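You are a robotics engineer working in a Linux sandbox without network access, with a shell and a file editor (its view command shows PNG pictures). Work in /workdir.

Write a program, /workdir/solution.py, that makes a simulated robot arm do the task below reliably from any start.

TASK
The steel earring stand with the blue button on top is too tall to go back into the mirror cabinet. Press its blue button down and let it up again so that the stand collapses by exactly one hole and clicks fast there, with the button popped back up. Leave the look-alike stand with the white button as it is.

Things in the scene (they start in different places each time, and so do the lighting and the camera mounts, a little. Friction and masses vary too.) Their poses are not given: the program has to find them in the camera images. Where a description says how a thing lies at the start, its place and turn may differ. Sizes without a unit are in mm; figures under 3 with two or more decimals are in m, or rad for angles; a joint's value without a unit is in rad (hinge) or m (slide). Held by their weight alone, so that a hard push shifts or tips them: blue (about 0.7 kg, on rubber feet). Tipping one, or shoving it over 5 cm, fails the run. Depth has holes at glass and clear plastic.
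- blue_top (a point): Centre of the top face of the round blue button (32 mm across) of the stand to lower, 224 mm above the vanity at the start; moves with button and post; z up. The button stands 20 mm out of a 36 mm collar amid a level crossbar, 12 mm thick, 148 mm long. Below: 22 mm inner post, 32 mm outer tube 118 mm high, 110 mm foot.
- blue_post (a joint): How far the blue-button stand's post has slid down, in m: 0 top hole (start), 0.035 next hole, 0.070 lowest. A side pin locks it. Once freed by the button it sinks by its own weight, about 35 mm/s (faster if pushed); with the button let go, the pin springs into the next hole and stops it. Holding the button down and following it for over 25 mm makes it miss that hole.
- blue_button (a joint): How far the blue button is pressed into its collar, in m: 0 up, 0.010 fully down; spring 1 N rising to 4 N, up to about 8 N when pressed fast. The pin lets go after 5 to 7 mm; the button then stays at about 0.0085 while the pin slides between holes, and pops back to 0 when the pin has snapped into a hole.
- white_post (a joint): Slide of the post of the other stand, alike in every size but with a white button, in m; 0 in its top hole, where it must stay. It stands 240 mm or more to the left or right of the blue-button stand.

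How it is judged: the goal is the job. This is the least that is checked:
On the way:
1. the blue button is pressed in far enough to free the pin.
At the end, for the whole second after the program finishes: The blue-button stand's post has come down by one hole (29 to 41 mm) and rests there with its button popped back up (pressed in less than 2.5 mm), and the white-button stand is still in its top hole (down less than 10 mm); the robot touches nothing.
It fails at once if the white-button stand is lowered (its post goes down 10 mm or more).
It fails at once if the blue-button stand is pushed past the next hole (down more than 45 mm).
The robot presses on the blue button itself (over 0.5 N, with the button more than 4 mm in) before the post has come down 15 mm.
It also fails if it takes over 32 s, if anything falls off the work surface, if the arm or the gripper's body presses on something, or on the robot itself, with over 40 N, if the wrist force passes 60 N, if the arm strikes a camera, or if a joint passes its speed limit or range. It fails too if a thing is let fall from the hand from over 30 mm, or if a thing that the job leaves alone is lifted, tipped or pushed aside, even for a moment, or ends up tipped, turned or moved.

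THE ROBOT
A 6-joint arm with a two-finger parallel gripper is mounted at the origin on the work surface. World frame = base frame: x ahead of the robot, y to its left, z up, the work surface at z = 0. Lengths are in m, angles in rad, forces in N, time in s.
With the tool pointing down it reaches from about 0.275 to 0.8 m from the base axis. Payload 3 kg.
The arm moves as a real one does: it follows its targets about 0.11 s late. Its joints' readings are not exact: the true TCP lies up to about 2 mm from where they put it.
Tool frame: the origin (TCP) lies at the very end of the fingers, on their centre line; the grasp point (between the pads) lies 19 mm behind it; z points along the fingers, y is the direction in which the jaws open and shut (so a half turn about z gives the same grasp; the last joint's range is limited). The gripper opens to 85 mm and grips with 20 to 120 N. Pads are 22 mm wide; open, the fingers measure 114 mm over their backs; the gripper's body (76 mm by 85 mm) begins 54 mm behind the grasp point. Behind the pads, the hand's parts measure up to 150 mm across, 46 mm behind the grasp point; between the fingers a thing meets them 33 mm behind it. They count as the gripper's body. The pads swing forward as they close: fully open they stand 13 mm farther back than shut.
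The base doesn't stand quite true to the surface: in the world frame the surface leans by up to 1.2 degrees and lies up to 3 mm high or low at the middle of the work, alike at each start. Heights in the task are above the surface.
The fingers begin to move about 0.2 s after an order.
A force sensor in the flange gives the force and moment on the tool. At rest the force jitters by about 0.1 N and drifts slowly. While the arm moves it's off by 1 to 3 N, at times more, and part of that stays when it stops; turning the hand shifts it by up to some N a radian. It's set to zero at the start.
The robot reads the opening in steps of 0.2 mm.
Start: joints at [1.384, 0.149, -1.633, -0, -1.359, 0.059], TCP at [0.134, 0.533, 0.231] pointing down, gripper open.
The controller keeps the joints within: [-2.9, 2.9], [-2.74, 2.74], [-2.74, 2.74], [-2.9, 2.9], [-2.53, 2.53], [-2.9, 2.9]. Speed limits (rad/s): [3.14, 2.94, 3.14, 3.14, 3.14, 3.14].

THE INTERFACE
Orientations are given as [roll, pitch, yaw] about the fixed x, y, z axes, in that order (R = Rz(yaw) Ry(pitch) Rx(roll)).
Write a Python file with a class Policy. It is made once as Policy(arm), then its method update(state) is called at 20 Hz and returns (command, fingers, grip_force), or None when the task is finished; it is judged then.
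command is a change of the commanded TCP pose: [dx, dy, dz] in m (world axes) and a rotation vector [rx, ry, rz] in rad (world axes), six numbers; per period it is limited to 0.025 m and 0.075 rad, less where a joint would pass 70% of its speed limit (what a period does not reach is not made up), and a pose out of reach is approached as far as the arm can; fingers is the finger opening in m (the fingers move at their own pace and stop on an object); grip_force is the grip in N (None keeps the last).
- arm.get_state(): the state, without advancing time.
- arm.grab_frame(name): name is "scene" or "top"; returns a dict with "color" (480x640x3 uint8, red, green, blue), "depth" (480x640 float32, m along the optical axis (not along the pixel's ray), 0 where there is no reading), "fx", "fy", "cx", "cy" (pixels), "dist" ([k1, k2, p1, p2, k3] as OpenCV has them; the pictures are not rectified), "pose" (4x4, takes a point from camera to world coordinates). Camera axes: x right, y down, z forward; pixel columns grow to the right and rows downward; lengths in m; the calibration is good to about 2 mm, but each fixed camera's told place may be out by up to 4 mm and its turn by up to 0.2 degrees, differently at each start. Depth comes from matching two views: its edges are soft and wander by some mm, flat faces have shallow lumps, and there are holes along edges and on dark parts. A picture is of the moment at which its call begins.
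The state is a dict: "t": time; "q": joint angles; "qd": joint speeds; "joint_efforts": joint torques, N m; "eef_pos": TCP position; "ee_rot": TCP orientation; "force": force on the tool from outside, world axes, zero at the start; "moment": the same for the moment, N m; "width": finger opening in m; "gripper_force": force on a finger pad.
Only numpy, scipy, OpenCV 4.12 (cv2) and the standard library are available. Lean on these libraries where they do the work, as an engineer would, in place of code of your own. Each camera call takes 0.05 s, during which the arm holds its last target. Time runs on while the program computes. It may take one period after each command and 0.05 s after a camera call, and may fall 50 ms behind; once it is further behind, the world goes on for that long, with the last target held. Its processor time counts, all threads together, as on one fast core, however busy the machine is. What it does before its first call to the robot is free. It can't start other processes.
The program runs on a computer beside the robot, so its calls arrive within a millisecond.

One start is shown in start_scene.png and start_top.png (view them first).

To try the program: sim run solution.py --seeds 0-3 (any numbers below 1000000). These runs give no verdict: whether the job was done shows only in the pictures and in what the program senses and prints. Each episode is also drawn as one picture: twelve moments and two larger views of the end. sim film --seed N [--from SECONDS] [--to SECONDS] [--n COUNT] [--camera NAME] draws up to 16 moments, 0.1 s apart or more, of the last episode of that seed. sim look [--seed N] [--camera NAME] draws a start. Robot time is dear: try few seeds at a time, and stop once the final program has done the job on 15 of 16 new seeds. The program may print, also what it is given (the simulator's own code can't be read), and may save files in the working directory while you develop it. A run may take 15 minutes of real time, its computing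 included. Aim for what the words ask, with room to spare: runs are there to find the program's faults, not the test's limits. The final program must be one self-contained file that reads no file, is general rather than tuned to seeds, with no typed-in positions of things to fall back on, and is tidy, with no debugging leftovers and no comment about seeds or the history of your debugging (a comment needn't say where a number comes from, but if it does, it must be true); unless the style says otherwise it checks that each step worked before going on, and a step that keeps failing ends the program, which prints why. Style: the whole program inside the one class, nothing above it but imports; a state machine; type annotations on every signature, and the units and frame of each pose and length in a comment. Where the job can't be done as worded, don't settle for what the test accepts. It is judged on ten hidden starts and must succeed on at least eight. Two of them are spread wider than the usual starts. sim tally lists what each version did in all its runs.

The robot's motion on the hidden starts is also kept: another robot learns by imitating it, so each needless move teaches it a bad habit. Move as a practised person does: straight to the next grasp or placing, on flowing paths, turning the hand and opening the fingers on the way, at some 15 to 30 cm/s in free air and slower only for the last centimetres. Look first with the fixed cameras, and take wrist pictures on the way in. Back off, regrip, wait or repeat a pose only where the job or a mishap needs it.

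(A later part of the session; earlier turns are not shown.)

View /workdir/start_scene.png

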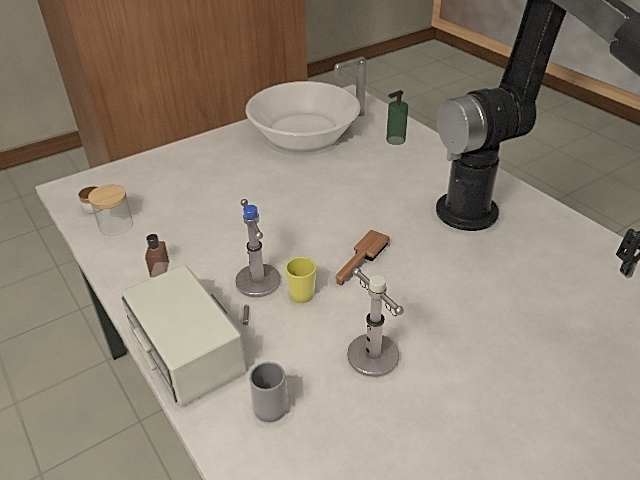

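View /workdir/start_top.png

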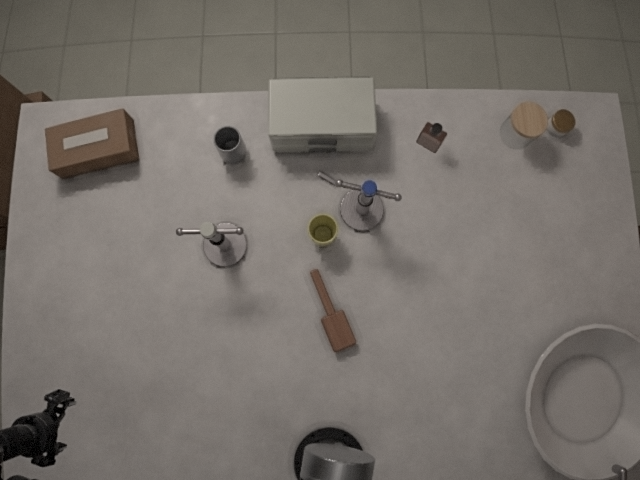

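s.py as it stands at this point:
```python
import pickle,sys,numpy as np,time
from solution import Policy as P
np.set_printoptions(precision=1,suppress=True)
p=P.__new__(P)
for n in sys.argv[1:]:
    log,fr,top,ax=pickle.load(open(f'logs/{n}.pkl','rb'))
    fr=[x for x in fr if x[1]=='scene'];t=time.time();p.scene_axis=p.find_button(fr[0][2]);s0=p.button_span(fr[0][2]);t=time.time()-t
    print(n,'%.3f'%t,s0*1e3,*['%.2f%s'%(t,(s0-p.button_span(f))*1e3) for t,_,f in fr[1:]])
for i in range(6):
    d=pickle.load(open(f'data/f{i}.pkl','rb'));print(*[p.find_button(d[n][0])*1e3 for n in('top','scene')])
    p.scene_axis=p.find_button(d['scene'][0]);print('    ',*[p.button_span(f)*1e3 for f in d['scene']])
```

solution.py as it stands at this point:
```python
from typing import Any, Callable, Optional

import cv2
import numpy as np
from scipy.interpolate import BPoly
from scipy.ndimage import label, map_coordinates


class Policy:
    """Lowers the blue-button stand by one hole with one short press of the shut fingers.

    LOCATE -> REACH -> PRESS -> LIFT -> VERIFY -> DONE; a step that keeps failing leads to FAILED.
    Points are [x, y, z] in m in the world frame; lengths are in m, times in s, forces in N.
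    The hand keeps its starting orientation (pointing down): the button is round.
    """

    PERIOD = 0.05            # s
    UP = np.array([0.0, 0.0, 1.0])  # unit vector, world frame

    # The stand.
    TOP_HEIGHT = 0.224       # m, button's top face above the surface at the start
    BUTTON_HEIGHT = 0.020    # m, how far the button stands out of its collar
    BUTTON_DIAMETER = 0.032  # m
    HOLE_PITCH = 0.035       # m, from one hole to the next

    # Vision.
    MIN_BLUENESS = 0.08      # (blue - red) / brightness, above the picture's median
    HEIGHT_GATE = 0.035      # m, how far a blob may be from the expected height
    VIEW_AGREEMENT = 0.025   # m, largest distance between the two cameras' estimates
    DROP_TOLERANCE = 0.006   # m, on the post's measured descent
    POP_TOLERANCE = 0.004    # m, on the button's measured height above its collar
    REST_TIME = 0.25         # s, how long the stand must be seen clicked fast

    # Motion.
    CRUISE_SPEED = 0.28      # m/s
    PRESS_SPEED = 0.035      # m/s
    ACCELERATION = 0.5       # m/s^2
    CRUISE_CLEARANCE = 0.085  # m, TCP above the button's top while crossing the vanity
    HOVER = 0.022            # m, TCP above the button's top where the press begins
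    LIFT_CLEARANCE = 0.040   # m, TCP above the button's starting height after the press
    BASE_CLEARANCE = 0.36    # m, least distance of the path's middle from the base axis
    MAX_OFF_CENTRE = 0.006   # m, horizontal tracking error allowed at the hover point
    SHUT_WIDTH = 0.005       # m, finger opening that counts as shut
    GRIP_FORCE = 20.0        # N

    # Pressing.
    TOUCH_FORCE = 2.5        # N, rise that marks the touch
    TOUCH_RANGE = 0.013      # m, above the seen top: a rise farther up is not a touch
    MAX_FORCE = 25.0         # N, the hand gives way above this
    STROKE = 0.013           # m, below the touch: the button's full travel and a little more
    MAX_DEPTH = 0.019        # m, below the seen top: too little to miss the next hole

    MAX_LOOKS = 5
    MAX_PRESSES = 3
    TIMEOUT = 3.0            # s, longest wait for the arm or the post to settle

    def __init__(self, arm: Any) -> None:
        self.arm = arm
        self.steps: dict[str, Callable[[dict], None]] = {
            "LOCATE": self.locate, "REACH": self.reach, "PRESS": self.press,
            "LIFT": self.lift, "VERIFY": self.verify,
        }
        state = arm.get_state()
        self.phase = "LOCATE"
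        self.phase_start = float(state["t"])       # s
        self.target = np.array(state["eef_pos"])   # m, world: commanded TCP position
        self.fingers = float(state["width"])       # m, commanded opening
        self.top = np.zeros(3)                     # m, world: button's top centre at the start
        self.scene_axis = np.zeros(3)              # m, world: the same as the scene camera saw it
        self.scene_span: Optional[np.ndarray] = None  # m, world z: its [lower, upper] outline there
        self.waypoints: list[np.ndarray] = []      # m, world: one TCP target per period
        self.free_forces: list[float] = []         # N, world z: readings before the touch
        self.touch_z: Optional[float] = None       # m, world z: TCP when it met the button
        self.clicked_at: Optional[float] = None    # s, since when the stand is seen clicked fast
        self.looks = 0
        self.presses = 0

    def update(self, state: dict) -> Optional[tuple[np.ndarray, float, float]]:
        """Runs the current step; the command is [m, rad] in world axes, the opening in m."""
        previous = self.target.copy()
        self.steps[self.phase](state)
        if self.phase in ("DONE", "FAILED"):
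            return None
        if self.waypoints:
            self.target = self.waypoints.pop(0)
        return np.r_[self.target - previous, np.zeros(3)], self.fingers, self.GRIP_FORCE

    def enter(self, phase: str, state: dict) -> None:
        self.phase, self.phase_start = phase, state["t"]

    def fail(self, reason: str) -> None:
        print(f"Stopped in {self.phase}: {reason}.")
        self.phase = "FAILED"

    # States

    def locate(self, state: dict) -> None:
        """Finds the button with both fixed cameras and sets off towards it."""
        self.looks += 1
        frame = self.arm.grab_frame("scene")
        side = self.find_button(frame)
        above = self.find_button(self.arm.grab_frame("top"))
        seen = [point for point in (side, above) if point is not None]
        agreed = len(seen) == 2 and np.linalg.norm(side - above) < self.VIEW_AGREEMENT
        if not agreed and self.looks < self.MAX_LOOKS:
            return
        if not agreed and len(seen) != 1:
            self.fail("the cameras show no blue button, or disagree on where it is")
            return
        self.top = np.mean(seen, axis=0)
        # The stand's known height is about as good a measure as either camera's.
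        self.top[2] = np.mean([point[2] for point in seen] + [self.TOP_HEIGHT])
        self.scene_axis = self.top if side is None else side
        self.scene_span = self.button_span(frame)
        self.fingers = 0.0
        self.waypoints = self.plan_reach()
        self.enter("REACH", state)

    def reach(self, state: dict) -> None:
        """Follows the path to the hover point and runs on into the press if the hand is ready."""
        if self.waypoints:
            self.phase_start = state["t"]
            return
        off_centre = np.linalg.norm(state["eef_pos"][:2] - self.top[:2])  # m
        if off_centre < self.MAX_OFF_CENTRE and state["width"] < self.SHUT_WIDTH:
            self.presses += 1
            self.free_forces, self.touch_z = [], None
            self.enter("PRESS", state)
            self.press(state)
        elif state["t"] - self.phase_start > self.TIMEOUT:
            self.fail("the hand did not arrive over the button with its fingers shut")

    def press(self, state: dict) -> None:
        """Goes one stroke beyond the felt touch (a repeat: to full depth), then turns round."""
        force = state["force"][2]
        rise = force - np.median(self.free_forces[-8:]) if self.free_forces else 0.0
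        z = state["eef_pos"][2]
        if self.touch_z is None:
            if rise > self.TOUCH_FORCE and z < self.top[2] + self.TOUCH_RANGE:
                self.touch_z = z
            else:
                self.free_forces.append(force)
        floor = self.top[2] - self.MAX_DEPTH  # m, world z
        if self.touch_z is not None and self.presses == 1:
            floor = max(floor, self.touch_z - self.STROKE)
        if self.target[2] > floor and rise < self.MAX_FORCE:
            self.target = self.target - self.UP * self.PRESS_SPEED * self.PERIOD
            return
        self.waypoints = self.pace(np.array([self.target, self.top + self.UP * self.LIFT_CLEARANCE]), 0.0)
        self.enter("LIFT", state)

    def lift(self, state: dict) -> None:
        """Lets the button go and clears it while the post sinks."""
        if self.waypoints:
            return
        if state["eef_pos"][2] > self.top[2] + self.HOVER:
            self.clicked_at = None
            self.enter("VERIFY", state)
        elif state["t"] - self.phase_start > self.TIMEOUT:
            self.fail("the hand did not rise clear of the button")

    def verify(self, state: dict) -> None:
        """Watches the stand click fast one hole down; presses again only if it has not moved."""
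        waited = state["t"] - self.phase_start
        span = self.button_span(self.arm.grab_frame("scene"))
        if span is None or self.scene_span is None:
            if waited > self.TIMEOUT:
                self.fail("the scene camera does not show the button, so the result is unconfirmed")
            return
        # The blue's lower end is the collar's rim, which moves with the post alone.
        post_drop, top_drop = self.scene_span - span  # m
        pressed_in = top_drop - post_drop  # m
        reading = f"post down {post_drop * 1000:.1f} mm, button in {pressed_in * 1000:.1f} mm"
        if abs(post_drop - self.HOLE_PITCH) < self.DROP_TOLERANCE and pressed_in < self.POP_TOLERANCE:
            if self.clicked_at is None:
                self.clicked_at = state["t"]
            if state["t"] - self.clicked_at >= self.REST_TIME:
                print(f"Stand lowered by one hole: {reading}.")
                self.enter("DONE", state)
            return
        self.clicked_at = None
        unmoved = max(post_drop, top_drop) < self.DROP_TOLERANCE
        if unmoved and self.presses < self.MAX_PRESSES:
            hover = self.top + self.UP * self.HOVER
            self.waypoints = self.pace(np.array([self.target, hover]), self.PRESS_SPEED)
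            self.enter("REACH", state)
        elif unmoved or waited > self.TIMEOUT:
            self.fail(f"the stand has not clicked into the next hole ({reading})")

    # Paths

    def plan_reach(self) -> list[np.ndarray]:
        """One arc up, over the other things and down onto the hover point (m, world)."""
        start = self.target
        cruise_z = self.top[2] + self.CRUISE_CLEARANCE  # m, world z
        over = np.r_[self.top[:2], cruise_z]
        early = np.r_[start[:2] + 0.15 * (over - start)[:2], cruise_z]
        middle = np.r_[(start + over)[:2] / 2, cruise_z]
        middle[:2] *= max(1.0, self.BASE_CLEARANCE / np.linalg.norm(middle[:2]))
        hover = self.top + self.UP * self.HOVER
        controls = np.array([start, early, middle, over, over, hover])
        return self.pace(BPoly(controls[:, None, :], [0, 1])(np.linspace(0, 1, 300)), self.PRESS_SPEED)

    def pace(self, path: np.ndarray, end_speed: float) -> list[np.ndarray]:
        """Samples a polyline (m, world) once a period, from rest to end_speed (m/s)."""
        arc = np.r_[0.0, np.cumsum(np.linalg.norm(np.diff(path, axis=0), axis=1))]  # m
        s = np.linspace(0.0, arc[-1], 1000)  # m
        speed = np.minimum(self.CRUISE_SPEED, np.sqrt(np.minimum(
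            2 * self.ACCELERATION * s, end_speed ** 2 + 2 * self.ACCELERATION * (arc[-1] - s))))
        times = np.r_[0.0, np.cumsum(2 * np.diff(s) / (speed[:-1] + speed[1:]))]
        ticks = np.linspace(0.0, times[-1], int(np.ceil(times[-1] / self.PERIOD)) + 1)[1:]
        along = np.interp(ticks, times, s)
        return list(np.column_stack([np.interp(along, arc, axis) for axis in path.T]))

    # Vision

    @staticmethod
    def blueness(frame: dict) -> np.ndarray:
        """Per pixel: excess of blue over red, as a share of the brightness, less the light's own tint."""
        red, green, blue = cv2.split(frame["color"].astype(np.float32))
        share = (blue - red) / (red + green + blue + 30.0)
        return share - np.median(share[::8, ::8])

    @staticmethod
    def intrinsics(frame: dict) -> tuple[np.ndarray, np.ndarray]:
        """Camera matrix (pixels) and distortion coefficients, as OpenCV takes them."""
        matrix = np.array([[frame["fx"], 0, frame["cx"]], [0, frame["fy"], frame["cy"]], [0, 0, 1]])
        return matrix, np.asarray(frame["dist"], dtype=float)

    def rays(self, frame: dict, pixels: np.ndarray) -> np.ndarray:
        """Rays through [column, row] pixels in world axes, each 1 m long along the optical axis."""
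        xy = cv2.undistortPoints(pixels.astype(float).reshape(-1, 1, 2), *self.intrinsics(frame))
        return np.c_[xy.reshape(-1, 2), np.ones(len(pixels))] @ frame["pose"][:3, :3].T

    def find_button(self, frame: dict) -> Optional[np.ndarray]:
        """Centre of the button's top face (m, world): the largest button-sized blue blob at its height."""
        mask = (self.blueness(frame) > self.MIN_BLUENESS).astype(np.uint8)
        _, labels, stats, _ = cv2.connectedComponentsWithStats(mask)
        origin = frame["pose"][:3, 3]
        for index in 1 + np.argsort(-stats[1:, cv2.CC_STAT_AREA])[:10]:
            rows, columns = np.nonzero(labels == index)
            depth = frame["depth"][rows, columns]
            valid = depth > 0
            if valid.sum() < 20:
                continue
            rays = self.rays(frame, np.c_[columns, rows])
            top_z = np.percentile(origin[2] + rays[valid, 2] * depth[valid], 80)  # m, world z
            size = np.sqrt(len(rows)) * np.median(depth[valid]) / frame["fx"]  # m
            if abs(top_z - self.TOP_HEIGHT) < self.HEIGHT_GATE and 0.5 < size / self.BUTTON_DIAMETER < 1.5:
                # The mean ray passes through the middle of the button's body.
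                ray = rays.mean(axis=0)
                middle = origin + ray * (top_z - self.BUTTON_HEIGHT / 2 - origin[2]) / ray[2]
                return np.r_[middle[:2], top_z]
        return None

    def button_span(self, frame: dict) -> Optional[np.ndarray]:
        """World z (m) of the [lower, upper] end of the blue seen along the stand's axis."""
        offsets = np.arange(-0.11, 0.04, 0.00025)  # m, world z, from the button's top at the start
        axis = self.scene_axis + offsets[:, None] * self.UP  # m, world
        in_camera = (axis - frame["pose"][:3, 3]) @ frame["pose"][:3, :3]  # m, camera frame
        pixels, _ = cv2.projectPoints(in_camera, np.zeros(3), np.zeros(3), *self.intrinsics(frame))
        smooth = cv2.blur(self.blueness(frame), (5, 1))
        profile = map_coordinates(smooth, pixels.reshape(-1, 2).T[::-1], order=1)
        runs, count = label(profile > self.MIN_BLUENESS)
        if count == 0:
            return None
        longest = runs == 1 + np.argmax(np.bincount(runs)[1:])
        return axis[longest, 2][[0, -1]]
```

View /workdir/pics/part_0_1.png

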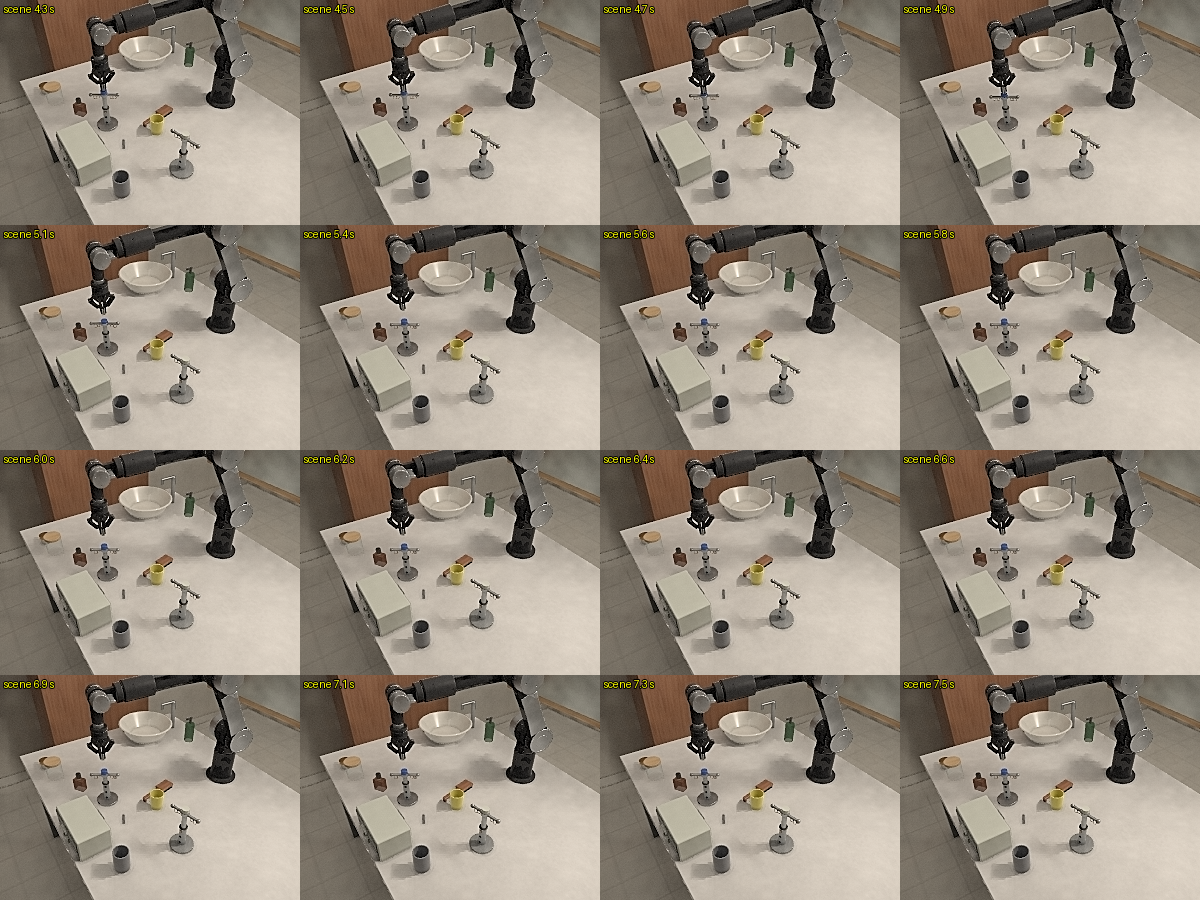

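```bash
cd /workdir; cp solution.py exp.py; cat >> exp.py <<'E'

_P=Policy
class Policy(_P):
    def __init__(s,arm):
        super().__init__(arm); s.g=s.script()
    def update(s,st):
        s.st=st; prev=s.target.copy()
        try: next(s.g)
        except StopIteration: return None
        return np.r_[s.target-prev,0,0,0],s.fingers,20.
    def go(s,p):
        for w in s.pace(np.array([s.target,p]),0.): s.target=w; yield
    def wait(s,n):
        for _ in range(n): yield
    def cam(s,tag):
        print(tag,'t',s.st['t'],np.round((s.scene_span-s.button_span(s.arm.grab_frame('scene')))*1e3,1))
    def probe(s,tag,F,D):
        yield from s.wait(8)
        f0=[];z0=s.target[2];out=[]
        while s.target[2]>z0-D:
            s.target=s.target-s.UP*.0003; yield
            f=s.st['force'][2]
            if len(f0)<10: f0.append(f); continue
            out.append('%.1f:%.1f'%(s.st['eef_pos'][2]*1e3,f-np.mean(f0)))
            if f-np.mean(f0)>F: break
        print(tag,' '.join(out[-(14 if F<5 else 50):]))
    def script(s):
        f=s.arm.grab_frame('top'); s.locate(s.st)
        v,u=np.nonzero(f['depth']>0);Q=f['pose'][:3,3]+s.rays(f,np.c_[u,v])*f['depth'][v,u][:,None]
        c=s.find_button(f);d=Q[:,:2]-c[:2];r=np.hypot(*d.T);d=d[(r>.03)&(r<.08)&(Q[:,2]>.16)]
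        e=np.r_[np.linalg.svd(d)[2][0],0]
        for w in s.waypoints: s.target=w; yield
        yield from s.go(s.top+s.UP*.012)
        yield from s.probe('before',2.0,.02)
        z=s.st['eef_pos'][2]
        yield from s.go(s.top+s.UP*.012); yield from s.wait(6); s.cam('after probe')
        while s.target[2]>z-.013: s.target=s.target-s.UP*.00175; yield
        yield from s.go(s.top+s.UP*.03)
        for i in range(4): s.cam('pressed'); yield from s.wait(10)
        yield from s.go(np.r_[s.top[:2],z-.021])
        yield from s.probe('after',2.0,.02)
        yield from s.go(s.top+s.UP*.0); yield from s.wait(6); s.cam('probed')
        p=s.top+e*.036
        yield from s.go(p); yield from s.go(np.r_[p[:2],z-.045])
        yield from s.probe('bar',12.,.035)
        yield from s.go(p+s.UP*.03); yield from s.wait(8); s.cam('bar pushed')
E
sim run exp.py --seeds 1
```

```text
seed 1: ran (19.4 s)
  peaks (forces smoothed over 0.04 s; joint_speed as a share of its limit): {'wrist_N': 14.84, 'joint_speed': 0.21}
  printed:
    before 226.4:0.4 226.1:0.8 225.8:0.6 225.5:0.5 225.2:0.4 224.9:0.3 224.6:-0.1 224.3:0.3 224.0:0.4 223.7:0.4 223.4:0.2 223.1:0.2 222.8:1.4 222.6:2.2
    after probe t 6.6 [0.  9.2]
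    pressed t 7.85 [23.  30.2]
    pressed t 8.4 [30.8 30. ]
    pressed t 8.95 [30.8 30. ]
    pressed t 9.5 [30.8 30. ]
    after 196.8:-0.1 196.5:-0.1 196.2:-0.3 195.9:0.2 195.6:0.8 195.3:0.4 195.0:0.5 194.7:0.9 194.4:0.9 194.1:1.0 193.8:1.2 193.5:1.3 193.2:1.3 192.9:2.2
    probed t 13.55 [30.8 30. ]
    bar 175.3:-0.2 175.0:-0.1 174.8:-0.3 174.5:0.1 174.3:-0.4 174.0:0.0 173.7:0.1 173.4:0.5 173.1:0.8 172.8:0.3 172.5:0.5 172.2:0.5 171.9:0.4 171.6:0.4 171.3:0.4 171.0:0.5 170.7:1.7 170.6:5.0 170.6:5.3 170.6:6.0 170.6:7.0 170.6:10.6 170.4:14.5
    bar pushed t 18.05 [31. 30.]
seed 1 drawn, picture: /workdir/pics/film_10_1.png
1 run
```

```bash
cd /workdir; python3 - <<'E'
s=open('exp.py').read()
s=s[:s.index("    def script(s):")]+'''    def script(s):
        s.locate(s.st)
        for w in s.waypoints: s.target=w; yield
        yield from s.go(s.top+s.UP*.06)
        yield from s.go(np.array([.5,-.25,.28])); yield from s.go(np.array([.5,-.25,.008]))
        yield from s.probe('table',3.0,.02)
        yield from s.go(np.array([.5,-.25,.28])); yield from s.go(s.top+s.UP*.06); s.cam('start')
        yield from s.go(s.top+s.UP*.012)
        z=.2227
        while s.target[2]>z-.030: s.target=s.target-s.UP*.0025; yield
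        yield from s.go(s.top+s.UP*.03)
        for i in range(3): s.cam('long press'); yield from s.wait(10)
        yield from s.go(np.r_[s.top[:2],z-.024])
        yield from s.probe('after',2.0,.02)
        z=s.st['eef_pos'][2]
        while s.target[2]>z-.013: s.target=s.target-s.UP*.00175; yield
        yield from s.go(s.top)
        for i in range(3): s.cam('second press'); yield from s.wait(10)
'''
open('exp.py','w').write(s)
E
sim run exp.py --seeds 1
```

```text
seed 1: ran (22.15 s)
  peaks (forces smoothed over 0.04 s; joint_speed as a share of its limit): {'wrist_N': 24.53, 'joint_speed': 0.21}
  printed:
    table 1.9:-0.6 1.6:-0.2 1.4:0.1 1.1:-0.6 0.8:-0.5 0.5:-0.7 0.3:-0.7 -0.0:-0.1 -0.3:-0.2 -0.6:-0.3 -0.8:-0.4 -1.1:-0.3 -1.5:-1.0 -1.7:12.6
    start t 12.25 [0. 0.]
    long press t 14.4 [30.8 30. ]
    long press t 14.95 [30.8 30. ]
    long press t 15.5 [30.8 30. ]
    after 196.4:-0.0 196.1:-0.3 195.9:0.3 195.6:0.5 195.3:0.6 195.0:0.3 194.7:0.4 194.4:0.5 194.1:0.3 193.8:0.3 193.5:0.4 193.2:0.7 193.0:2.0
    second press t 19.2 [30.8 28. ]
    second press t 19.75 [31. 30.]
    second press t 20.3 [30.8 30. ]
seed 1 drawn, picture: /workdir/pics/film_11_1.png
1 run
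```

```bash
cd /workdir; python3 - <<'E'
s=open('exp.py').read()
s=s[:s.index("    def script(s):")]+'''    def snap(s):
        s.ims.append(s.arm.grab_frame('scene')['color'][165:285,180:260])
    def slow(s,tag,zend):
        yield from s.wait(6)
        f0=s.st['force'][2];out=[]
        while s.target[2]>zend and s.st['force'][2]-f0<14:
            s.target=s.target-s.UP*.0006; yield
            out.append('%.1f:%.1f'%(s.st['eef_pos'][2]*1e3,s.st['force'][2]-f0))
        for _ in range(10):
            yield
            out.append('%.1f:%.1f'%(s.st['eef_pos'][2]*1e3,s.st['force'][2]-f0))
        print(tag,' '.join(out))
    def script(s):
        s.ims=[];s.snap()
        s.locate(s.st)
        for w in s.waypoints: s.target=w; yield
        z=.2227
        yield from s.go(np.r_[s.top[:2],z+.004])
        yield from s.slow('first',z-.013); s.snap()
        yield from s.go(s.top+s.UP*.03); yield from s.wait(10); s.cam('first'); s.snap()
        yield from s.go(np.r_[s.top[:2],z-.026])
        yield from s.slow('second',z-.030-.018); s.snap()
        yield from s.go(s.top+s.UP*.02)
        for i in range(3): s.cam('second press'); s.snap(); yield from s.wait(10)
        cv2.imwrite('a.png',cv2.resize(np.hstack(s.ims),None,fx=3.5,fy=3.5,interpolation=cv2.INTER_CUBIC)[...,::-1])
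'''
open('exp.py','w').write(s)
E
sim run exp.py --seeds 1
```

View /workdir/a.png

```text
seed 1: ran (14.55 s)
  peaks (forces smoothed over 0.04 s; joint_speed as a share of its limit): {'wrist_N': 22.25, 'joint_speed': 0.21}
  printed:
    first 227.4:-0.0 227.4:0.4 227.3:0.5 226.9:0.8 226.2:1.4 225.2:1.6 224.3:1.5 223.4:0.6 222.8:2.3 222.4:3.3 222.0:3.3 221.5:4.6 221.0:4.5 220.4:4.4 219.8:4.7 219.1:4.3 218.4:4.1 217.7:3.0 216.9:2.0 216.2:1.2 215.4:0.8 214.8:0.4 214.3:0.9 213.7:1.2 213.2:1.1 212.7:0.9 212.1:0.9 211.6:0.7 211.0:1.1 210.4:1.1 210.0:1.0 209.8:0.7 209.8:0.9 209.7:0.8 209.7:0.6 209.7:0.4 209.7:0.8 209.8:0.7 209.8:0.8
    first t 7.65 [30.8 30. ]
    second 198.1:0.1 198.1:-0.2 197.7:0.5 196.8:0.2 195.7:-0.9 194.8:-0.6 194.0:-0.7 193.4:-0.5 192.9:1.6 192.5:1.8 192.0:1.7 191.5:1.7 190.9:2.1 190.3:1.6 189.7:2.3 189.0:2.4 188.4:2.8 187.8:3.1 187.2:3.5 186.6:3.7 186.0:4.3 185.4:4.2 184.8:3.9 184.2:3.6 183.6:3.5 183.0:3.5 182.8:12.7 182.8:12.2 182.8:12.9 182.7:18.3 182.6:21.4 182.6:21.6 182.6:21.9 182.6:21.8 182.6:22.0 182.6:22.0 182.6:22.0 182.6:21.9 182.6:22.1 182.6:22.1
    second press t 11.45 [31. 30.]
    second press t 12.05 [30.8 30. ]
    second press t 12.65 [30.8 30. ]
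seed 1 drawn, picture: /workdir/pics/film_12_1.png
1 run
```

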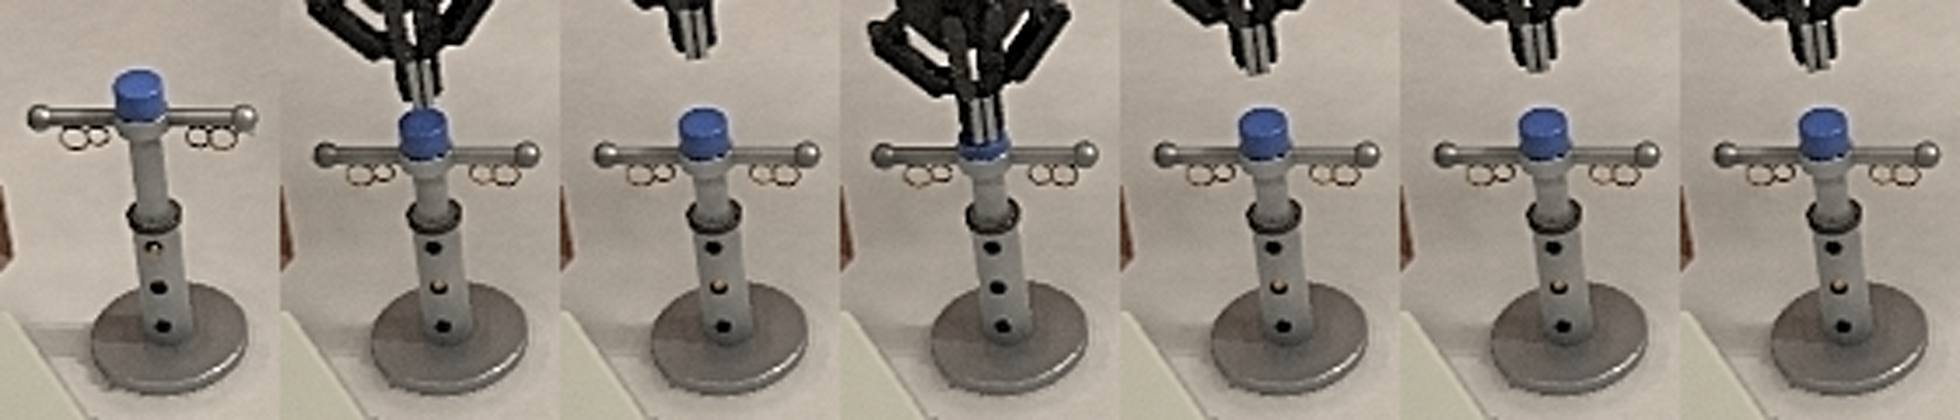

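```bash
cd /workdir; python3 - <<'E'
s=open('solution.py').read()
def rep(a,b):
    global s
    assert s.count(a)==1,a
    s=s.replace(a,b)
rep("    HOLE_PITCH = 0.035       # m, from one hole to the next\n","")
rep("    DROP_TOLERANCE = 0.006   # m, on the post's measured descent\n","""    ONE_HOLE = (0.027, 0.041)  # m, seen descent of a post in the next hole (it rests about 0.030 down)
    UNMOVED = 0.006          # m, seen descent of a post still in its top hole
""")
rep("POP_TOLERANCE = 0.004    # m, on the button's measured height above its collar","POPPED = 0.0025          # m, seen depth in its collar of a button that is up")
rep("abs(post_drop - self.HOLE_PITCH) < self.DROP_TOLERANCE and pressed_in < self.POP_TOLERANCE","self.ONE_HOLE[0] < post_drop < self.ONE_HOLE[1] and pressed_in < self.POPPED")
rep("max(post_drop, top_drop) < self.DROP_TOLERANCE","post_drop < self.UNMOVED")
rep("""        previous = self.target.copy()
""","")
rep("""        if self.waypoints:
            self.target = self.waypoints.pop(0)
        return np.r_[self.target - previous, np.zeros(3)], self.fingers, self.GRIP_FORCE
""","""        goal = self.waypoints.pop(0) if self.waypoints else self.target  # m, world
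        move, self.target = goal - self.target, goal
        return np.r_[move, np.zeros(3)], self.fingers, self.GRIP_FORCE
""")
rep("            self.target = self.target - self.UP * self.PRESS_SPEED * self.PERIOD\n","            self.waypoints = [self.target - self.UP * self.PRESS_SPEED * self.PERIOD]\n")
rep("""        elif state["t"] - self.phase_start > self.TIMEOUT:
            self.fail("the hand did not arrive over the button with its fingers shut")
""","""        elif state["t"] - self.phase_start > self.SETTLE_TIME:
            self.corrections += 1
            if self.corrections > self.MAX_CORRECTIONS:
                self.fail("the hand did not arrive over the button with its fingers shut")
                return
            # The arm does not make up steps it missed, so go on from where it stands.
            self.target = np.array(state["eef_pos"])
            self.waypoints = self.plan_hover()
""")
rep("""            hover = self.top + self.UP * self.HOVER
            self.waypoints = self.pace(np.array([self.target, hover]), self.PRESS_SPEED)
""","""            self.waypoints = self.plan_hover()
""")
rep("""    def pace(""",'''    def plan_hover(self) -> list[np.ndarray]:
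        """A straight line from close by to the hover point (m, world)."""
        return self.pace(np.array([self.target, self.top + self.UP * self.HOVER]), self.PRESS_SPEED)

    def pace(''')
rep("    MAX_PRESSES = 3\n","    MAX_CORRECTIONS = 2\n    MAX_PRESSES = 3\n    SETTLE_TIME = 0.5        # s, for the arm to catch up with its target\n")
rep("        self.presses = 0\n","        self.corrections = 0\n        self.presses = 0\n")
rep("""        self.waypoints = self.pace(np.array([self.target, self.top + self.UP * self.LIFT_CLEARANCE]), 0.0)
""","""        clear = self.top + self.UP * self.LIFT_CLEARANCE  # m, world
        self.waypoints = self.pace(np.array([self.target, clear]), 0.0)
""")
rep("""print(f"Stand lowered by one hole: {reading}.")""","""print(f"Stand lowered by one hole on press {self.presses}: {reading}.")""")
open('solution.py','w').write(s)
E
cp solution.py exp.py; cat >> exp.py <<'E'

Policy.STROKE=-0.004
E
sim run exp.py --seeds 4; sim run solution.py --seeds 100-107
```

```text
seed 4: ran (8.5 s)
  peaks (forces smoothed over 0.04 s; joint_speed as a share of its limit): {'wrist_N': 4.48, 'joint_speed': 0.17}
  printed:
    Stand lowered by one hole on press 2: post down 30.8 mm, button in -0.8 mm.
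seed 4 drawn, picture: /workdir/pics/film_13_4.png
1 run
seed 100: ran (5.95 s)
  peaks (forces smoothed over 0.04 s; joint_speed as a share of its limit): {'wrist_N': 4.51, 'joint_speed': 0.17}
  printed:
    Stand lowered by one hole on press 1: post down 29.2 mm, button in 0.5 mm.
seed 101: ran (6.9 s)
  peaks (forces smoothed over 0.04 s; joint_speed as a share of its limit): {'wrist_N': 4.8, 'joint_speed': 0.25}
  printed:
    Stand lowered by one hole on press 1: post down 29.5 mm, button in 0.3 mm.
seed 102: ran (6.25 s)
  peaks (forces smoothed over 0.04 s; joint_speed as a share of its limit): {'wrist_N': 4.64, 'joint_speed': 0.2}
  printed:
    Stand lowered by one hole on press 1: post down 29.3 mm, button in 0.5 mm.
seed 103: ran (7.55 s)
  peaks (forces smoothed over 0.04 s; joint_speed as a share of its limit): {'wrist_N': 4.44, 'joint_speed': 0.25}
  printed:
    Stand lowered by one hole on press 1: post down 28.5 mm, button in 1.8 mm.
seed 104: ran (6.35 s)
  peaks (forces smoothed over 0.04 s; joint_speed as a share of its limit): {'wrist_N': 4.71, 'joint_speed': 0.17}
  printed:
    Stand lowered by one hole on press 1: post down 29.8 mm, button in -0.3 mm.
seed 105: ran (5.95 s)
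  peaks (forces smoothed over 0.04 s; joint_speed as a share of its limit): {'wrist_N': 4.68, 'joint_speed': 0.17}
  printed:
    Stand lowered by one hole on press 1: post down 27.7 mm, button in 1.8 mm.
seed 106: ran (7.25 s)
  peaks (forces smoothed over 0.04 s; joint_speed as a share of its limit): {'wrist_N': 4.46, 'joint_speed': 0.2}
  printed:
    Stand lowered by one hole on press 1: post down 29.8 mm, button in -0.5 mm.
seed 107: ran (5.8 s)
  peaks (forces smoothed over 0.04 s; joint_speed as a share of its limit): {'wrist_N': 4.69, 'joint_speed': 0.2}
  printed:
    Stand lowered by one hole on press 1: post down 33.0 mm, button in -3.7 mm.
seed 100 drawn, picture: /workdir/pics/film_21_100.png
seed 101 drawn, picture: /workdir/pics/film_21_101.png
seed 102 drawn, picture: /workdir/pics/film_21_102.png
seed 103 drawn, picture: /workdir/pics/film_21_103.png
seed 104 drawn, picture: /workdir/pics/film_21_104.png
seed 105 drawn, picture: /workdir/pics/film_21_105.png
seed 106 drawn, picture: /workdir/pics/film_21_106.png
seed 107 drawn, picture: /workdir/pics/film_21_107.png
8 run
```

```bash
cd /workdir; python3 - <<'E'
s=open('solution.py').read()
def rep(a,b):
    global s
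    assert s.count(a)==1,a
    s=s.replace(a,b)
rep("# m, seen descent of a post in the next hole (it rests about 0.030 down)","# m, seen descent of the top in the next hole (about 0.030)")
rep("POPPED = 0.0025          # m, seen depth in its collar of a button that is up","POPPED = 0.004           # m, seen depth in its collar of a button that is up\n    STILL = 0.001            # m, seen movement of a top that is at rest")
rep("        self.clicked_at: Optional[float] = None    # s, since when the stand is seen clicked fast\n","        self.rest: Optional[tuple[float, float]] = None  # (s, m): since when and how far down it rests\n")
rep("""            self.clicked_at = None
            self.enter("VERIFY\"""","""            self.rest = None
            self.enter("VERIFY\"""")
a=s.index("        reading = f"); b=s.index("        unmoved =")
s=s[:a]+'''        reading = f"top down {top_drop * 1000:.1f} mm, button in {pressed_in * 1000:.1f} mm"
        if not (self.ONE_HOLE[0] < top_drop < self.ONE_HOLE[1] and pressed_in < self.POPPED):
            self.rest = None
        elif self.rest is None or abs(top_drop - self.rest[1]) > self.STILL:
            self.rest = (state["t"], top_drop)
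        elif state["t"] - self.rest[0] >= self.REST_TIME:
            print(f"Stand lowered by one hole on press {self.presses}: {reading}.")
            self.enter("DONE", state)
            return
'''+s[b:]
open('solution.py','w').write(s)
E
cat solution.py; sim run solution.py --seeds 200-207 | grep -v drawn
```

```text
from typing import Any, Callable, Optional

import cv2
import numpy as np
from scipy.interpolate import BPoly
from scipy.ndimage import label, map_coordinates


class Policy:
    """Lowers the blue-button stand by one hole with one short press of the shut fingers.

    LOCATE -> REACH -> PRESS -> LIFT -> VERIFY -> DONE; a step that keeps failing leads to FAILED.
    Points are [x, y, z] in m in the world frame; lengths are in m, times in s, forces in N.
    The hand keeps its starting orientation (pointing down): the button is round.
    """

    PERIOD = 0.05            # s
    UP = np.array([0.0, 0.0, 1.0])  # unit vector, world frame

    # The stand.
    TOP_HEIGHT = 0.224       # m, button's top face above the surface at the start
    BUTTON_HEIGHT = 0.020    # m, how far the button stands out of its collar
    BUTTON_DIAMETER = 0.032  # m

    # Vision.
    MIN_BLUENESS = 0.08      # (blue - red) / brightness, above the picture's median
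    HEIGHT_GATE = 0.035      # m, how far a blob may be from the expected height
    VIEW_AGREEMENT = 0.025   # m, largest distance between the two cameras' estimates
    ONE_HOLE = (0.027, 0.041)  # m, seen descent of the top in the next hole (about 0.030)
    UNMOVED = 0.006          # m, seen descent of a post still in its top hole
    POPPED = 0.004           # m, seen depth in its collar of a button that is up
    STILL = 0.001            # m, seen movement of a top that is at rest
    REST_TIME = 0.25         # s, how long the stand must be seen clicked fast

    # Motion.
    CRUISE_SPEED = 0.28      # m/s
    PRESS_SPEED = 0.035      # m/s
    ACCELERATION = 0.5       # m/s^2
    CRUISE_CLEARANCE = 0.085  # m, TCP above the button's top while crossing the vanity
    HOVER = 0.022            # m, TCP above the button's top where the press begins
    LIFT_CLEARANCE = 0.040   # m, TCP above the button's starting height after the press
    BASE_CLEARANCE = 0.36    # m, least distance of the path's middle from the base axis
    MAX_OFF_CENTRE = 0.006   # m, horizontal tracking error allowed at the hover point
    SHUT_WIDTH = 0.005       # m, finger opening that counts as shut
    GRIP_FORCE = 20.0        # N

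    # Pressing.
    TOUCH_FORCE = 2.5        # N, rise that marks the touch
    TOUCH_RANGE = 0.013      # m, above the seen top: a rise farther up is not a touch
    MAX_FORCE = 25.0         # N, the hand gives way above this
    STROKE = 0.013           # m, below the touch: the button's full travel and a little more
    MAX_DEPTH = 0.019        # m, below the seen top: too little to miss the next hole

    MAX_LOOKS = 5
    MAX_CORRECTIONS = 2
    MAX_PRESSES = 3
    SETTLE_TIME = 0.5        # s, for the arm to catch up with its target
    TIMEOUT = 3.0            # s, longest wait for the arm or the post to settle

    def __init__(self, arm: Any) -> None:
        self.arm = arm
        self.steps: dict[str, Callable[[dict], None]] = {
            "LOCATE": self.locate, "REACH": self.reach, "PRESS": self.press,
            "LIFT": self.lift, "VERIFY": self.verify,
        }
        state = arm.get_state()
        self.phase = "LOCATE"
        self.phase_start = float(state["t"])       # s
        self.target = np.array(state["eef_pos"])   # m, world: commanded TCP position
        self.fingers = float(state["width"])       # m, commanded opening
        self.top = np.zeros(3)                     # m, world: button's top centre at the start
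        self.scene_axis = np.zeros(3)              # m, world: the same as the scene camera saw it
        self.scene_span: Optional[np.ndarray] = None  # m, world z: its [lower, upper] outline there
        self.waypoints: list[np.ndarray] = []      # m, world: one TCP target per period
        self.free_forces: list[float] = []         # N, world z: readings before the touch
        self.touch_z: Optional[float] = None       # m, world z: TCP when it met the button
        self.rest: Optional[tuple[float, float]] = None  # (s, m): since when and how far down it rests
        self.looks = 0
        self.corrections = 0
        self.presses = 0

    def update(self, state: dict) -> Optional[tuple[np.ndarray, float, float]]:
        """Runs the current step; the command is [m, rad] in world axes, the opening in m."""
        self.steps[self.phase](state)
        if self.phase in ("DONE", "FAILED"):
            return None
        goal = self.waypoints.pop(0) if self.waypoints else self.target  # m, world
        move, self.target = goal - self.target, goal
        return np.r_[move, np.zeros(3)], self.fingers, self.GRIP_FORCE

    def enter(self, phase: str, state: dict) -> None:
        self.phase, self.phase_start = phase, state["t"]

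    def fail(self, reason: str) -> None:
        print(f"Stopped in {self.phase}: {reason}.")
        self.phase = "FAILED"

    # States

    def locate(self, state: dict) -> None:
        """Finds the button with both fixed cameras and sets off towards it."""
        self.looks += 1
        frame = self.arm.grab_frame("scene")
        side = self.find_button(frame)
        above = self.find_button(self.arm.grab_frame("top"))
        seen = [point for point in (side, above) if point is not None]
        agreed = len(seen) == 2 and np.linalg.norm(side - above) < self.VIEW_AGREEMENT
        if not agreed and self.looks < self.MAX_LOOKS:
            return
        if not agreed and len(seen) != 1:
            self.fail("the cameras show no blue button, or disagree on where it is")
            return
        self.top = np.mean(seen, axis=0)
        # The stand's known height is about as good a measure as either camera's.
        self.top[2] = np.mean([point[2] for point in seen] + [self.TOP_HEIGHT])
        self.scene_axis = self.top if side is None else side
        self.scene_span = self.button_span(frame)
        self.fingers = 0.0
        self.waypoints = self.plan_reach()
        self.enter("REACH", state)

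    def reach(self, state: dict) -> None:
        """Follows the path to the hover point and runs on into the press if the hand is ready."""
        if self.waypoints:
            self.phase_start = state["t"]
            return
        off_centre = np.linalg.norm(state["eef_pos"][:2] - self.top[:2])  # m
        if off_centre < self.MAX_OFF_CENTRE and state["width"] < self.SHUT_WIDTH:
            self.presses += 1
            self.free_forces, self.touch_z = [], None
            self.enter("PRESS", state)
            self.press(state)
        elif state["t"] - self.phase_start > self.SETTLE_TIME:
            self.corrections += 1
            if self.corrections > self.MAX_CORRECTIONS:
                self.fail("the hand did not arrive over the button with its fingers shut")
                return
            # The arm does not make up steps it missed, so go on from where it stands.
            self.target = np.array(state["eef_pos"])
            self.waypoints = self.plan_hover()

    def press(self, state: dict) -> None:
        """Goes one stroke beyond the felt touch (a repeat: to full depth), then turns round."""
        force = state["force"][2]
        rise = force - np.median(self.free_forces[-8:]) if self.free_forces else 0.0
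        z = state["eef_pos"][2]
        if self.touch_z is None:
            if rise > self.TOUCH_FORCE and z < self.top[2] + self.TOUCH_RANGE:
                self.touch_z = z
            else:
                self.free_forces.append(force)
        floor = self.top[2] - self.MAX_DEPTH  # m, world z
        if self.touch_z is not None and self.presses == 1:
            floor = max(floor, self.touch_z - self.STROKE)
        if self.target[2] > floor and rise < self.MAX_FORCE:
            self.waypoints = [self.target - self.UP * self.PRESS_SPEED * self.PERIOD]
            return
        clear = self.top + self.UP * self.LIFT_CLEARANCE  # m, world
        self.waypoints = self.pace(np.array([self.target, clear]), 0.0)
        self.enter("LIFT", state)

    def lift(self, state: dict) -> None:
        """Lets the button go and clears it while the post sinks."""
        if self.waypoints:
            return
        if state["eef_pos"][2] > self.top[2] + self.HOVER:
            self.rest = None
            self.enter("VERIFY", state)
        elif state["t"] - self.phase_start > self.TIMEOUT:
            self.fail("the hand did not rise clear of the button")

    def verify(self, state: dict) -> None:
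        """Watches the stand click fast one hole down; presses again only if it has not moved."""
        waited = state["t"] - self.phase_start
        span = self.button_span(self.arm.grab_frame("scene"))
        if span is None or self.scene_span is None:
            if waited > self.TIMEOUT:
                self.fail("the scene camera does not show the button, so the result is unconfirmed")
            return
        # The blue's lower end is the collar's rim, which moves with the post alone.
        post_drop, top_drop = self.scene_span - span  # m
        pressed_in = top_drop - post_drop  # m
        reading = f"top down {top_drop * 1000:.1f} mm, button in {pressed_in * 1000:.1f} mm"
        if not (self.ONE_HOLE[0] < top_drop < self.ONE_HOLE[1] and pressed_in < self.POPPED):
            self.rest = None
        elif self.rest is None or abs(top_drop - self.rest[1]) > self.STILL:
            self.rest = (state["t"], top_drop)
        elif state["t"] - self.rest[0] >= self.REST_TIME:
            print(f"Stand lowered by one hole on press {self.presses}: {reading}.")
            self.enter("DONE", state)
            return
        unmoved = post_drop < self.UNMOVED
        if unmoved and self.presses < self.MAX_PRESSES:
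            self.waypoints = self.plan_hover()
            self.enter("REACH", state)
        elif unmoved or waited > self.TIMEOUT:
            self.fail(f"the stand has not clicked into the next hole ({reading})")

    # Paths

    def plan_reach(self) -> list[np.ndarray]:
        """One arc up, over the other things and down onto the hover point (m, world)."""
        start = self.target
        cruise_z = self.top[2] + self.CRUISE_CLEARANCE  # m, world z
        over = np.r_[self.top[:2], cruise_z]
        early = np.r_[start[:2] + 0.15 * (over - start)[:2], cruise_z]
        middle = np.r_[(start + over)[:2] / 2, cruise_z]
        middle[:2] *= max(1.0, self.BASE_CLEARANCE / np.linalg.norm(middle[:2]))
        hover = self.top + self.UP * self.HOVER
        controls = np.array([start, early, middle, over, over, hover])
        return self.pace(BPoly(controls[:, None, :], [0, 1])(np.linspace(0, 1, 300)), self.PRESS_SPEED)

    def plan_hover(self) -> list[np.ndarray]:
        """A straight line from close by to the hover point (m, world)."""
        return self.pace(np.array([self.target, self.top + self.UP * self.HOVER]), self.PRESS_SPEED)

    def pace(self, path: np.ndarray, end_speed: float) -> list[np.ndarray]:
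        """Samples a polyline (m, world) once a period, from rest to end_speed (m/s)."""
        arc = np.r_[0.0, np.cumsum(np.linalg.norm(np.diff(path, axis=0), axis=1))]  # m
        s = np.linspace(0.0, arc[-1], 1000)  # m
        speed = np.minimum(self.CRUISE_SPEED, np.sqrt(np.minimum(
            2 * self.ACCELERATION * s, end_speed ** 2 + 2 * self.ACCELERATION * (arc[-1] - s))))
        times = np.r_[0.0, np.cumsum(2 * np.diff(s) / (speed[:-1] + speed[1:]))]
        ticks = np.linspace(0.0, times[-1], int(np.ceil(times[-1] / self.PERIOD)) + 1)[1:]
        along = np.interp(ticks, times, s)
        return list(np.column_stack([np.interp(along, arc, axis) for axis in path.T]))

    # Vision

    @staticmethod
    def blueness(frame: dict) -> np.ndarray:
        """Per pixel: excess of blue over red, as a share of the brightness, less the light's own tint."""
        red, green, blue = cv2.split(frame["color"].astype(np.float32))
        share = (blue - red) / (red + green + blue + 30.0)
        return share - np.median(share[::8, ::8])

    @staticmethod
    def intrinsics(frame: dict) -> tuple[np.ndarray, np.ndarray]:
        """Camera matrix (pixels) and distortion coefficients, as OpenCV takes them."""
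        matrix = np.array([[frame["fx"], 0, frame["cx"]], [0, frame["fy"], frame["cy"]], [0, 0, 1]])
        return matrix, np.asarray(frame["dist"], dtype=float)

    def rays(self, frame: dict, pixels: np.ndarray) -> np.ndarray:
        """Rays through [column, row] pixels in world axes, each 1 m long along the optical axis."""
        xy = cv2.undistortPoints(pixels.astype(float).reshape(-1, 1, 2), *self.intrinsics(frame))
        return np.c_[xy.reshape(-1, 2), np.ones(len(pixels))] @ frame["pose"][:3, :3].T

    def find_button(self, frame: dict) -> Optional[np.ndarray]:
        """Centre of the button's top face (m, world): the largest button-sized blue blob at its height."""
        mask = (self.blueness(frame) > self.MIN_BLUENESS).astype(np.uint8)
        _, labels, stats, _ = cv2.connectedComponentsWithStats(mask)
        origin = frame["pose"][:3, 3]
        for index in 1 + np.argsort(-stats[1:, cv2.CC_STAT_AREA])[:10]:
            rows, columns = np.nonzero(labels == index)
            depth = frame["depth"][rows, columns]
            valid = depth > 0
            if valid.sum() < 20:
                continue
            rays = self.rays(frame, np.c_[columns, rows])
            top_z = np.percentile(origin[2] + rays[valid, 2] * depth[valid], 80)  # m, world z
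            size = np.sqrt(len(rows)) * np.median(depth[valid]) / frame["fx"]  # m
            if abs(top_z - self.TOP_HEIGHT) < self.HEIGHT_GATE and 0.5 < size / self.BUTTON_DIAMETER < 1.5:
                # The mean ray passes through the middle of the button's body.
                ray = rays.mean(axis=0)
                middle = origin + ray * (top_z - self.BUTTON_HEIGHT / 2 - origin[2]) / ray[2]
                return np.r_[middle[:2], top_z]
        return None

    def button_span(self, frame: dict) -> Optional[np.ndarray]:
        """World z (m) of the [lower, upper] end of the blue seen along the stand's axis."""
        offsets = np.arange(-0.11, 0.04, 0.00025)  # m, world z, from the button's top at the start
        axis = self.scene_axis + offsets[:, None] * self.UP  # m, world
        in_camera = (axis - frame["pose"][:3, 3]) @ frame["pose"][:3, :3]  # m, camera frame
        pixels, _ = cv2.projectPoints(in_camera, np.zeros(3), np.zeros(3), *self.intrinsics(frame))
        smooth = cv2.blur(self.blueness(frame), (5, 1))
        profile = map_coordinates(smooth, pixels.reshape(-1, 2).T[::-1], order=1)
        runs, count = label(profile > self.MIN_BLUENESS)
        if count == 0:
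            return None
        longest = runs == 1 + np.argmax(np.bincount(runs)[1:])
        return axis[longest, 2][[0, -1]]
seed 200: ran (6.25 s)
  peaks (forces smoothed over 0.04 s; joint_speed as a share of its limit): {'wrist_N': 4.48, 'joint_speed': 0.16}
  printed:
    Stand lowered by one hole on press 1: top down 29.5 mm, button in -1.5 mm.
seed 201: ran (6.3 s)
  peaks (forces smoothed over 0.04 s; joint_speed as a share of its limit): {'wrist_N': 4.42, 'joint_speed': 0.17}
  printed:
    Stand lowered by one hole on press 1: top down 30.3 mm, button in 1.5 mm.
seed 202: ran (6.05 s)
  peaks (forces smoothed over 0.04 s; joint_speed as a share of its limit): {'wrist_N': 4.59, 'joint_speed': 0.18}
  printed:
    Stand lowered by one hole on press 1: top down 27.5 mm, button in -2.8 mm.
seed 203: ran (6.8 s)
  peaks (forces smoothed over 0.04 s; joint_speed as a share of its limit): {'wrist_N': 4.58, 'joint_speed': 0.18}
  printed:
    Stand lowered by one hole on press 1: top down 32.0 mm, button in 1.5 mm.
seed 204: ran (6.25 s)
  peaks (forces smoothed over 0.04 s; joint_speed as a share of its limit): {'wrist_N': 4.67, 'joint_speed': 0.16}
  printed:
    Stand lowered by one hole on press 1: top down 29.8 mm, button in -0.2 mm.
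seed 205: ran (6.65 s)
  peaks (forces smoothed over 0.04 s; joint_speed as a share of its limit): {'wrist_N': 4.43, 'joint_speed': 0.17}
  printed:
    Stand lowered by one hole on press 1: top down 29.2 mm, button in -0.8 mm.
seed 206: ran (6.7 s)
  peaks (forces smoothed over 0.04 s; joint_speed as a share of its limit): {'wrist_N': 4.6, 'joint_speed': 0.18}
  printed:
    Stand lowered by one hole on press 1: top down 29.8 mm, button in -0.8 mm.
seed 207: ran (6.4 s)
  peaks (forces smoothed over 0.04 s; joint_speed as a share of its limit): {'wrist_N': 4.42, 'joint_speed': 0.17}
  printed:
    Stand lowered by one hole on press 1: top down 29.5 mm, button in -4.3 mm.
8 run
```

```bash
cd /workdir; sim run solution.py --seeds 208-215 | grep -v drawn; cp $(ls -t pics/film_*_202.png | head -1) a.png; sim tally
```

View /workdir/a.png

```text
seed 208: ran (6.1 s)
  peaks (forces smoothed over 0.04 s; joint_speed as a share of its limit): {'wrist_N': 4.67, 'joint_speed': 0.17}
  printed:
    Stand lowered by one hole on press 1: top down 30.8 mm, button in 2.8 mm.
seed 209: ran (7.25 s)
  peaks (forces smoothed over 0.04 s; joint_speed as a share of its limit): {'wrist_N': 4.7, 'joint_speed': 0.24}
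  printed:
    Stand lowered by one hole on press 1: top down 29.5 mm, button in -1.3 mm.
seed 210: ran (7.05 s)
  peaks (forces smoothed over 0.04 s; joint_speed as a share of its limit): {'wrist_N': 4.52, 'joint_speed': 0.27}
  printed:
    Stand lowered by one hole on press 1: top down 30.0 mm, button in -0.5 mm.
seed 211: ran (5.95 s)
  peaks (forces smoothed over 0.04 s; joint_speed as a share of its limit): {'wrist_N': 4.78, 'joint_speed': 0.17}
  printed:
    Stand lowered by one hole on press 1: top down 30.3 mm, button in -1.0 mm.
seed 212: ran (7.15 s)
  peaks (forces smoothed over 0.04 s; joint_speed as a share of its limit): {'wrist_N': 4.75, 'joint_speed': 0.29}
  printed:
    Stand lowered by one hole on press 1: top down 29.0 mm, button in -1.8 mm.
seed 213: ran (6.9 s)
  peaks (forces smoothed over 0.04 s; joint_speed as a share of its limit): {'wrist_N': 4.54, 'joint_speed': 0.22}
  printed:
    Stand lowered by one hole on press 1: top down 30.5 mm, button in 2.3 mm.
seed 214: ran (6.55 s)
  peaks (forces smoothed over 0.04 s; joint_speed as a share of its limit): {'wrist_N': 4.78, 'joint_speed': 0.18}
  printed:
    Stand lowered by one hole on press 1: top down 31.0 mm, button in 1.0 mm.
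seed 215: ran (6.55 s)
  peaks (forces smoothed over 0.04 s; joint_speed as a share of its limit): {'wrist_N': 4.49, 'joint_speed': 0.17}
  printed:
    Stand lowered by one hole on press 1: top down 29.0 mm, button in -1.0 mm.
8 run
version 1, cap.py: 6 runs, on seeds 0-5; peak wrist force 0 N, highest fall 0 mm, largest shift of a thing to be left alone 0 mm
version 2, dev.py: 3 runs, on seeds 0-2; peak wrist force 5 N, highest fall 0 mm, largest shift of a thing to be left alone 0 mm
version 3, exp.py: 1 runs, on seeds 1; peak wrist force 15 N, highest fall 0 mm, largest shift of a thing to be left alone 0 mm
version 4, exp.py: 1 runs, on seeds 1; peak wrist force 24 N, highest fall 0 mm, largest shift of a thing to be left alone 0 mm
version 5, exp.py: 1 runs, on seeds 1; peak wrist force 22 N, highest fall 0 mm, largest shift of a thing to be left alone 0 mm
version 6, exp.py: 1 runs, on seeds 4; peak wrist force 4 N, highest fall 0 mm, largest shift of a thing to be left alone 0 mm
version 7, solution.py: 8 runs, on seeds 100-107; peak wrist force 5 N, highest fall 0 mm, largest shift of a thing to be left alone 0 mm
version 8, solution.py as it stands: 16 runs, on seeds 200-215; peak wrist force 5 N, highest fall 0 mm, largest shift of a thing to be left alone 0 mm
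```

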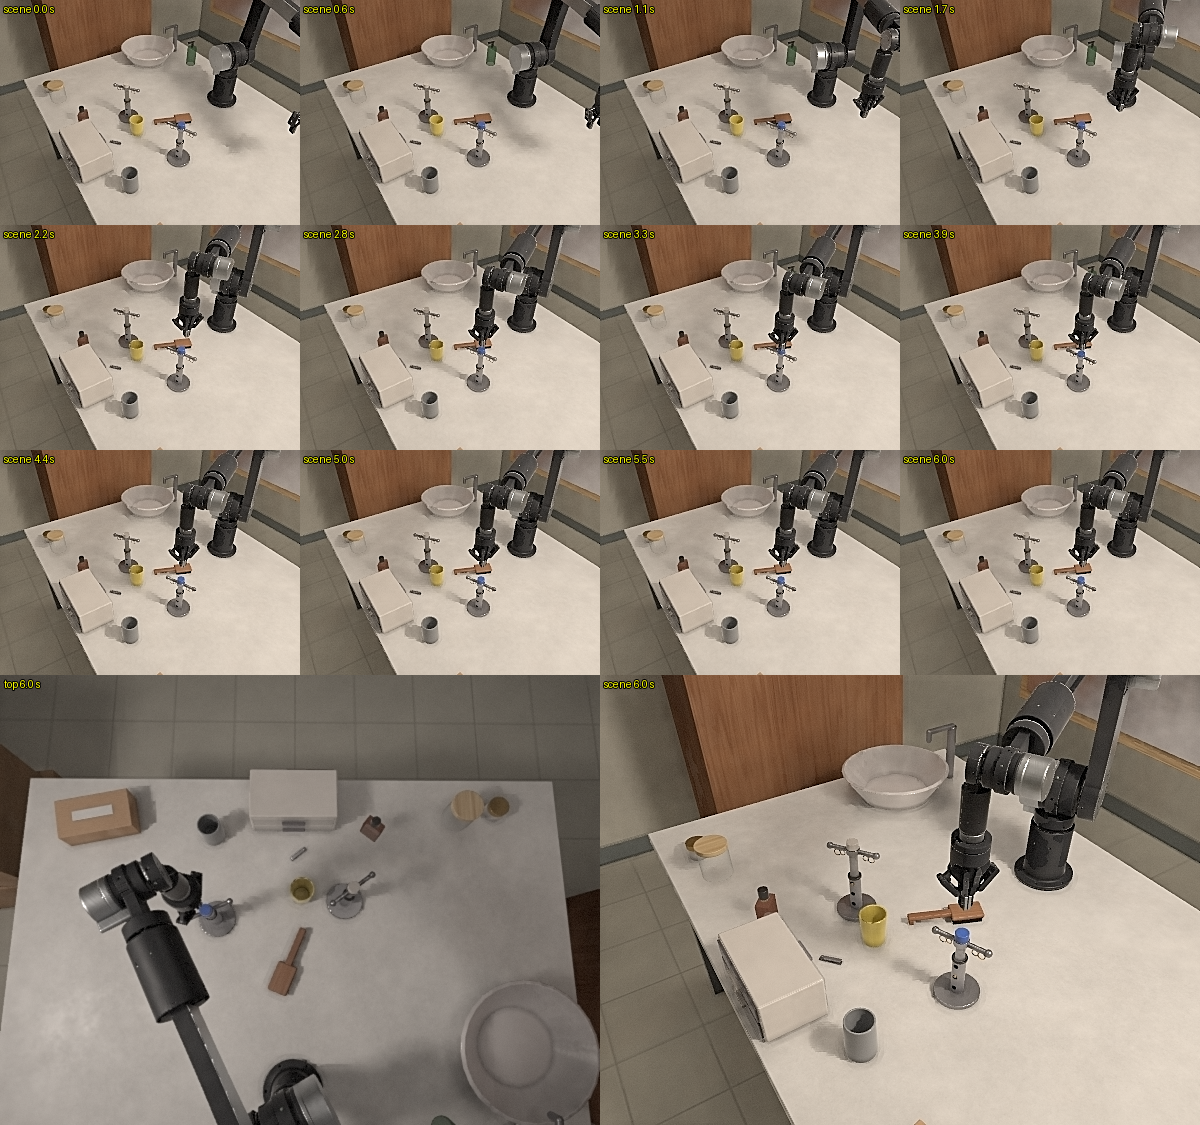

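```bash
cd /workdir; rm -rf cap.py dev.py exp.py v.py p.py l.py z.py s.py s2.py tail.txt a.png b.png data logs __pycache__; ls
```

```text
pics
solution.py
start_scene.png
start_top.png
```

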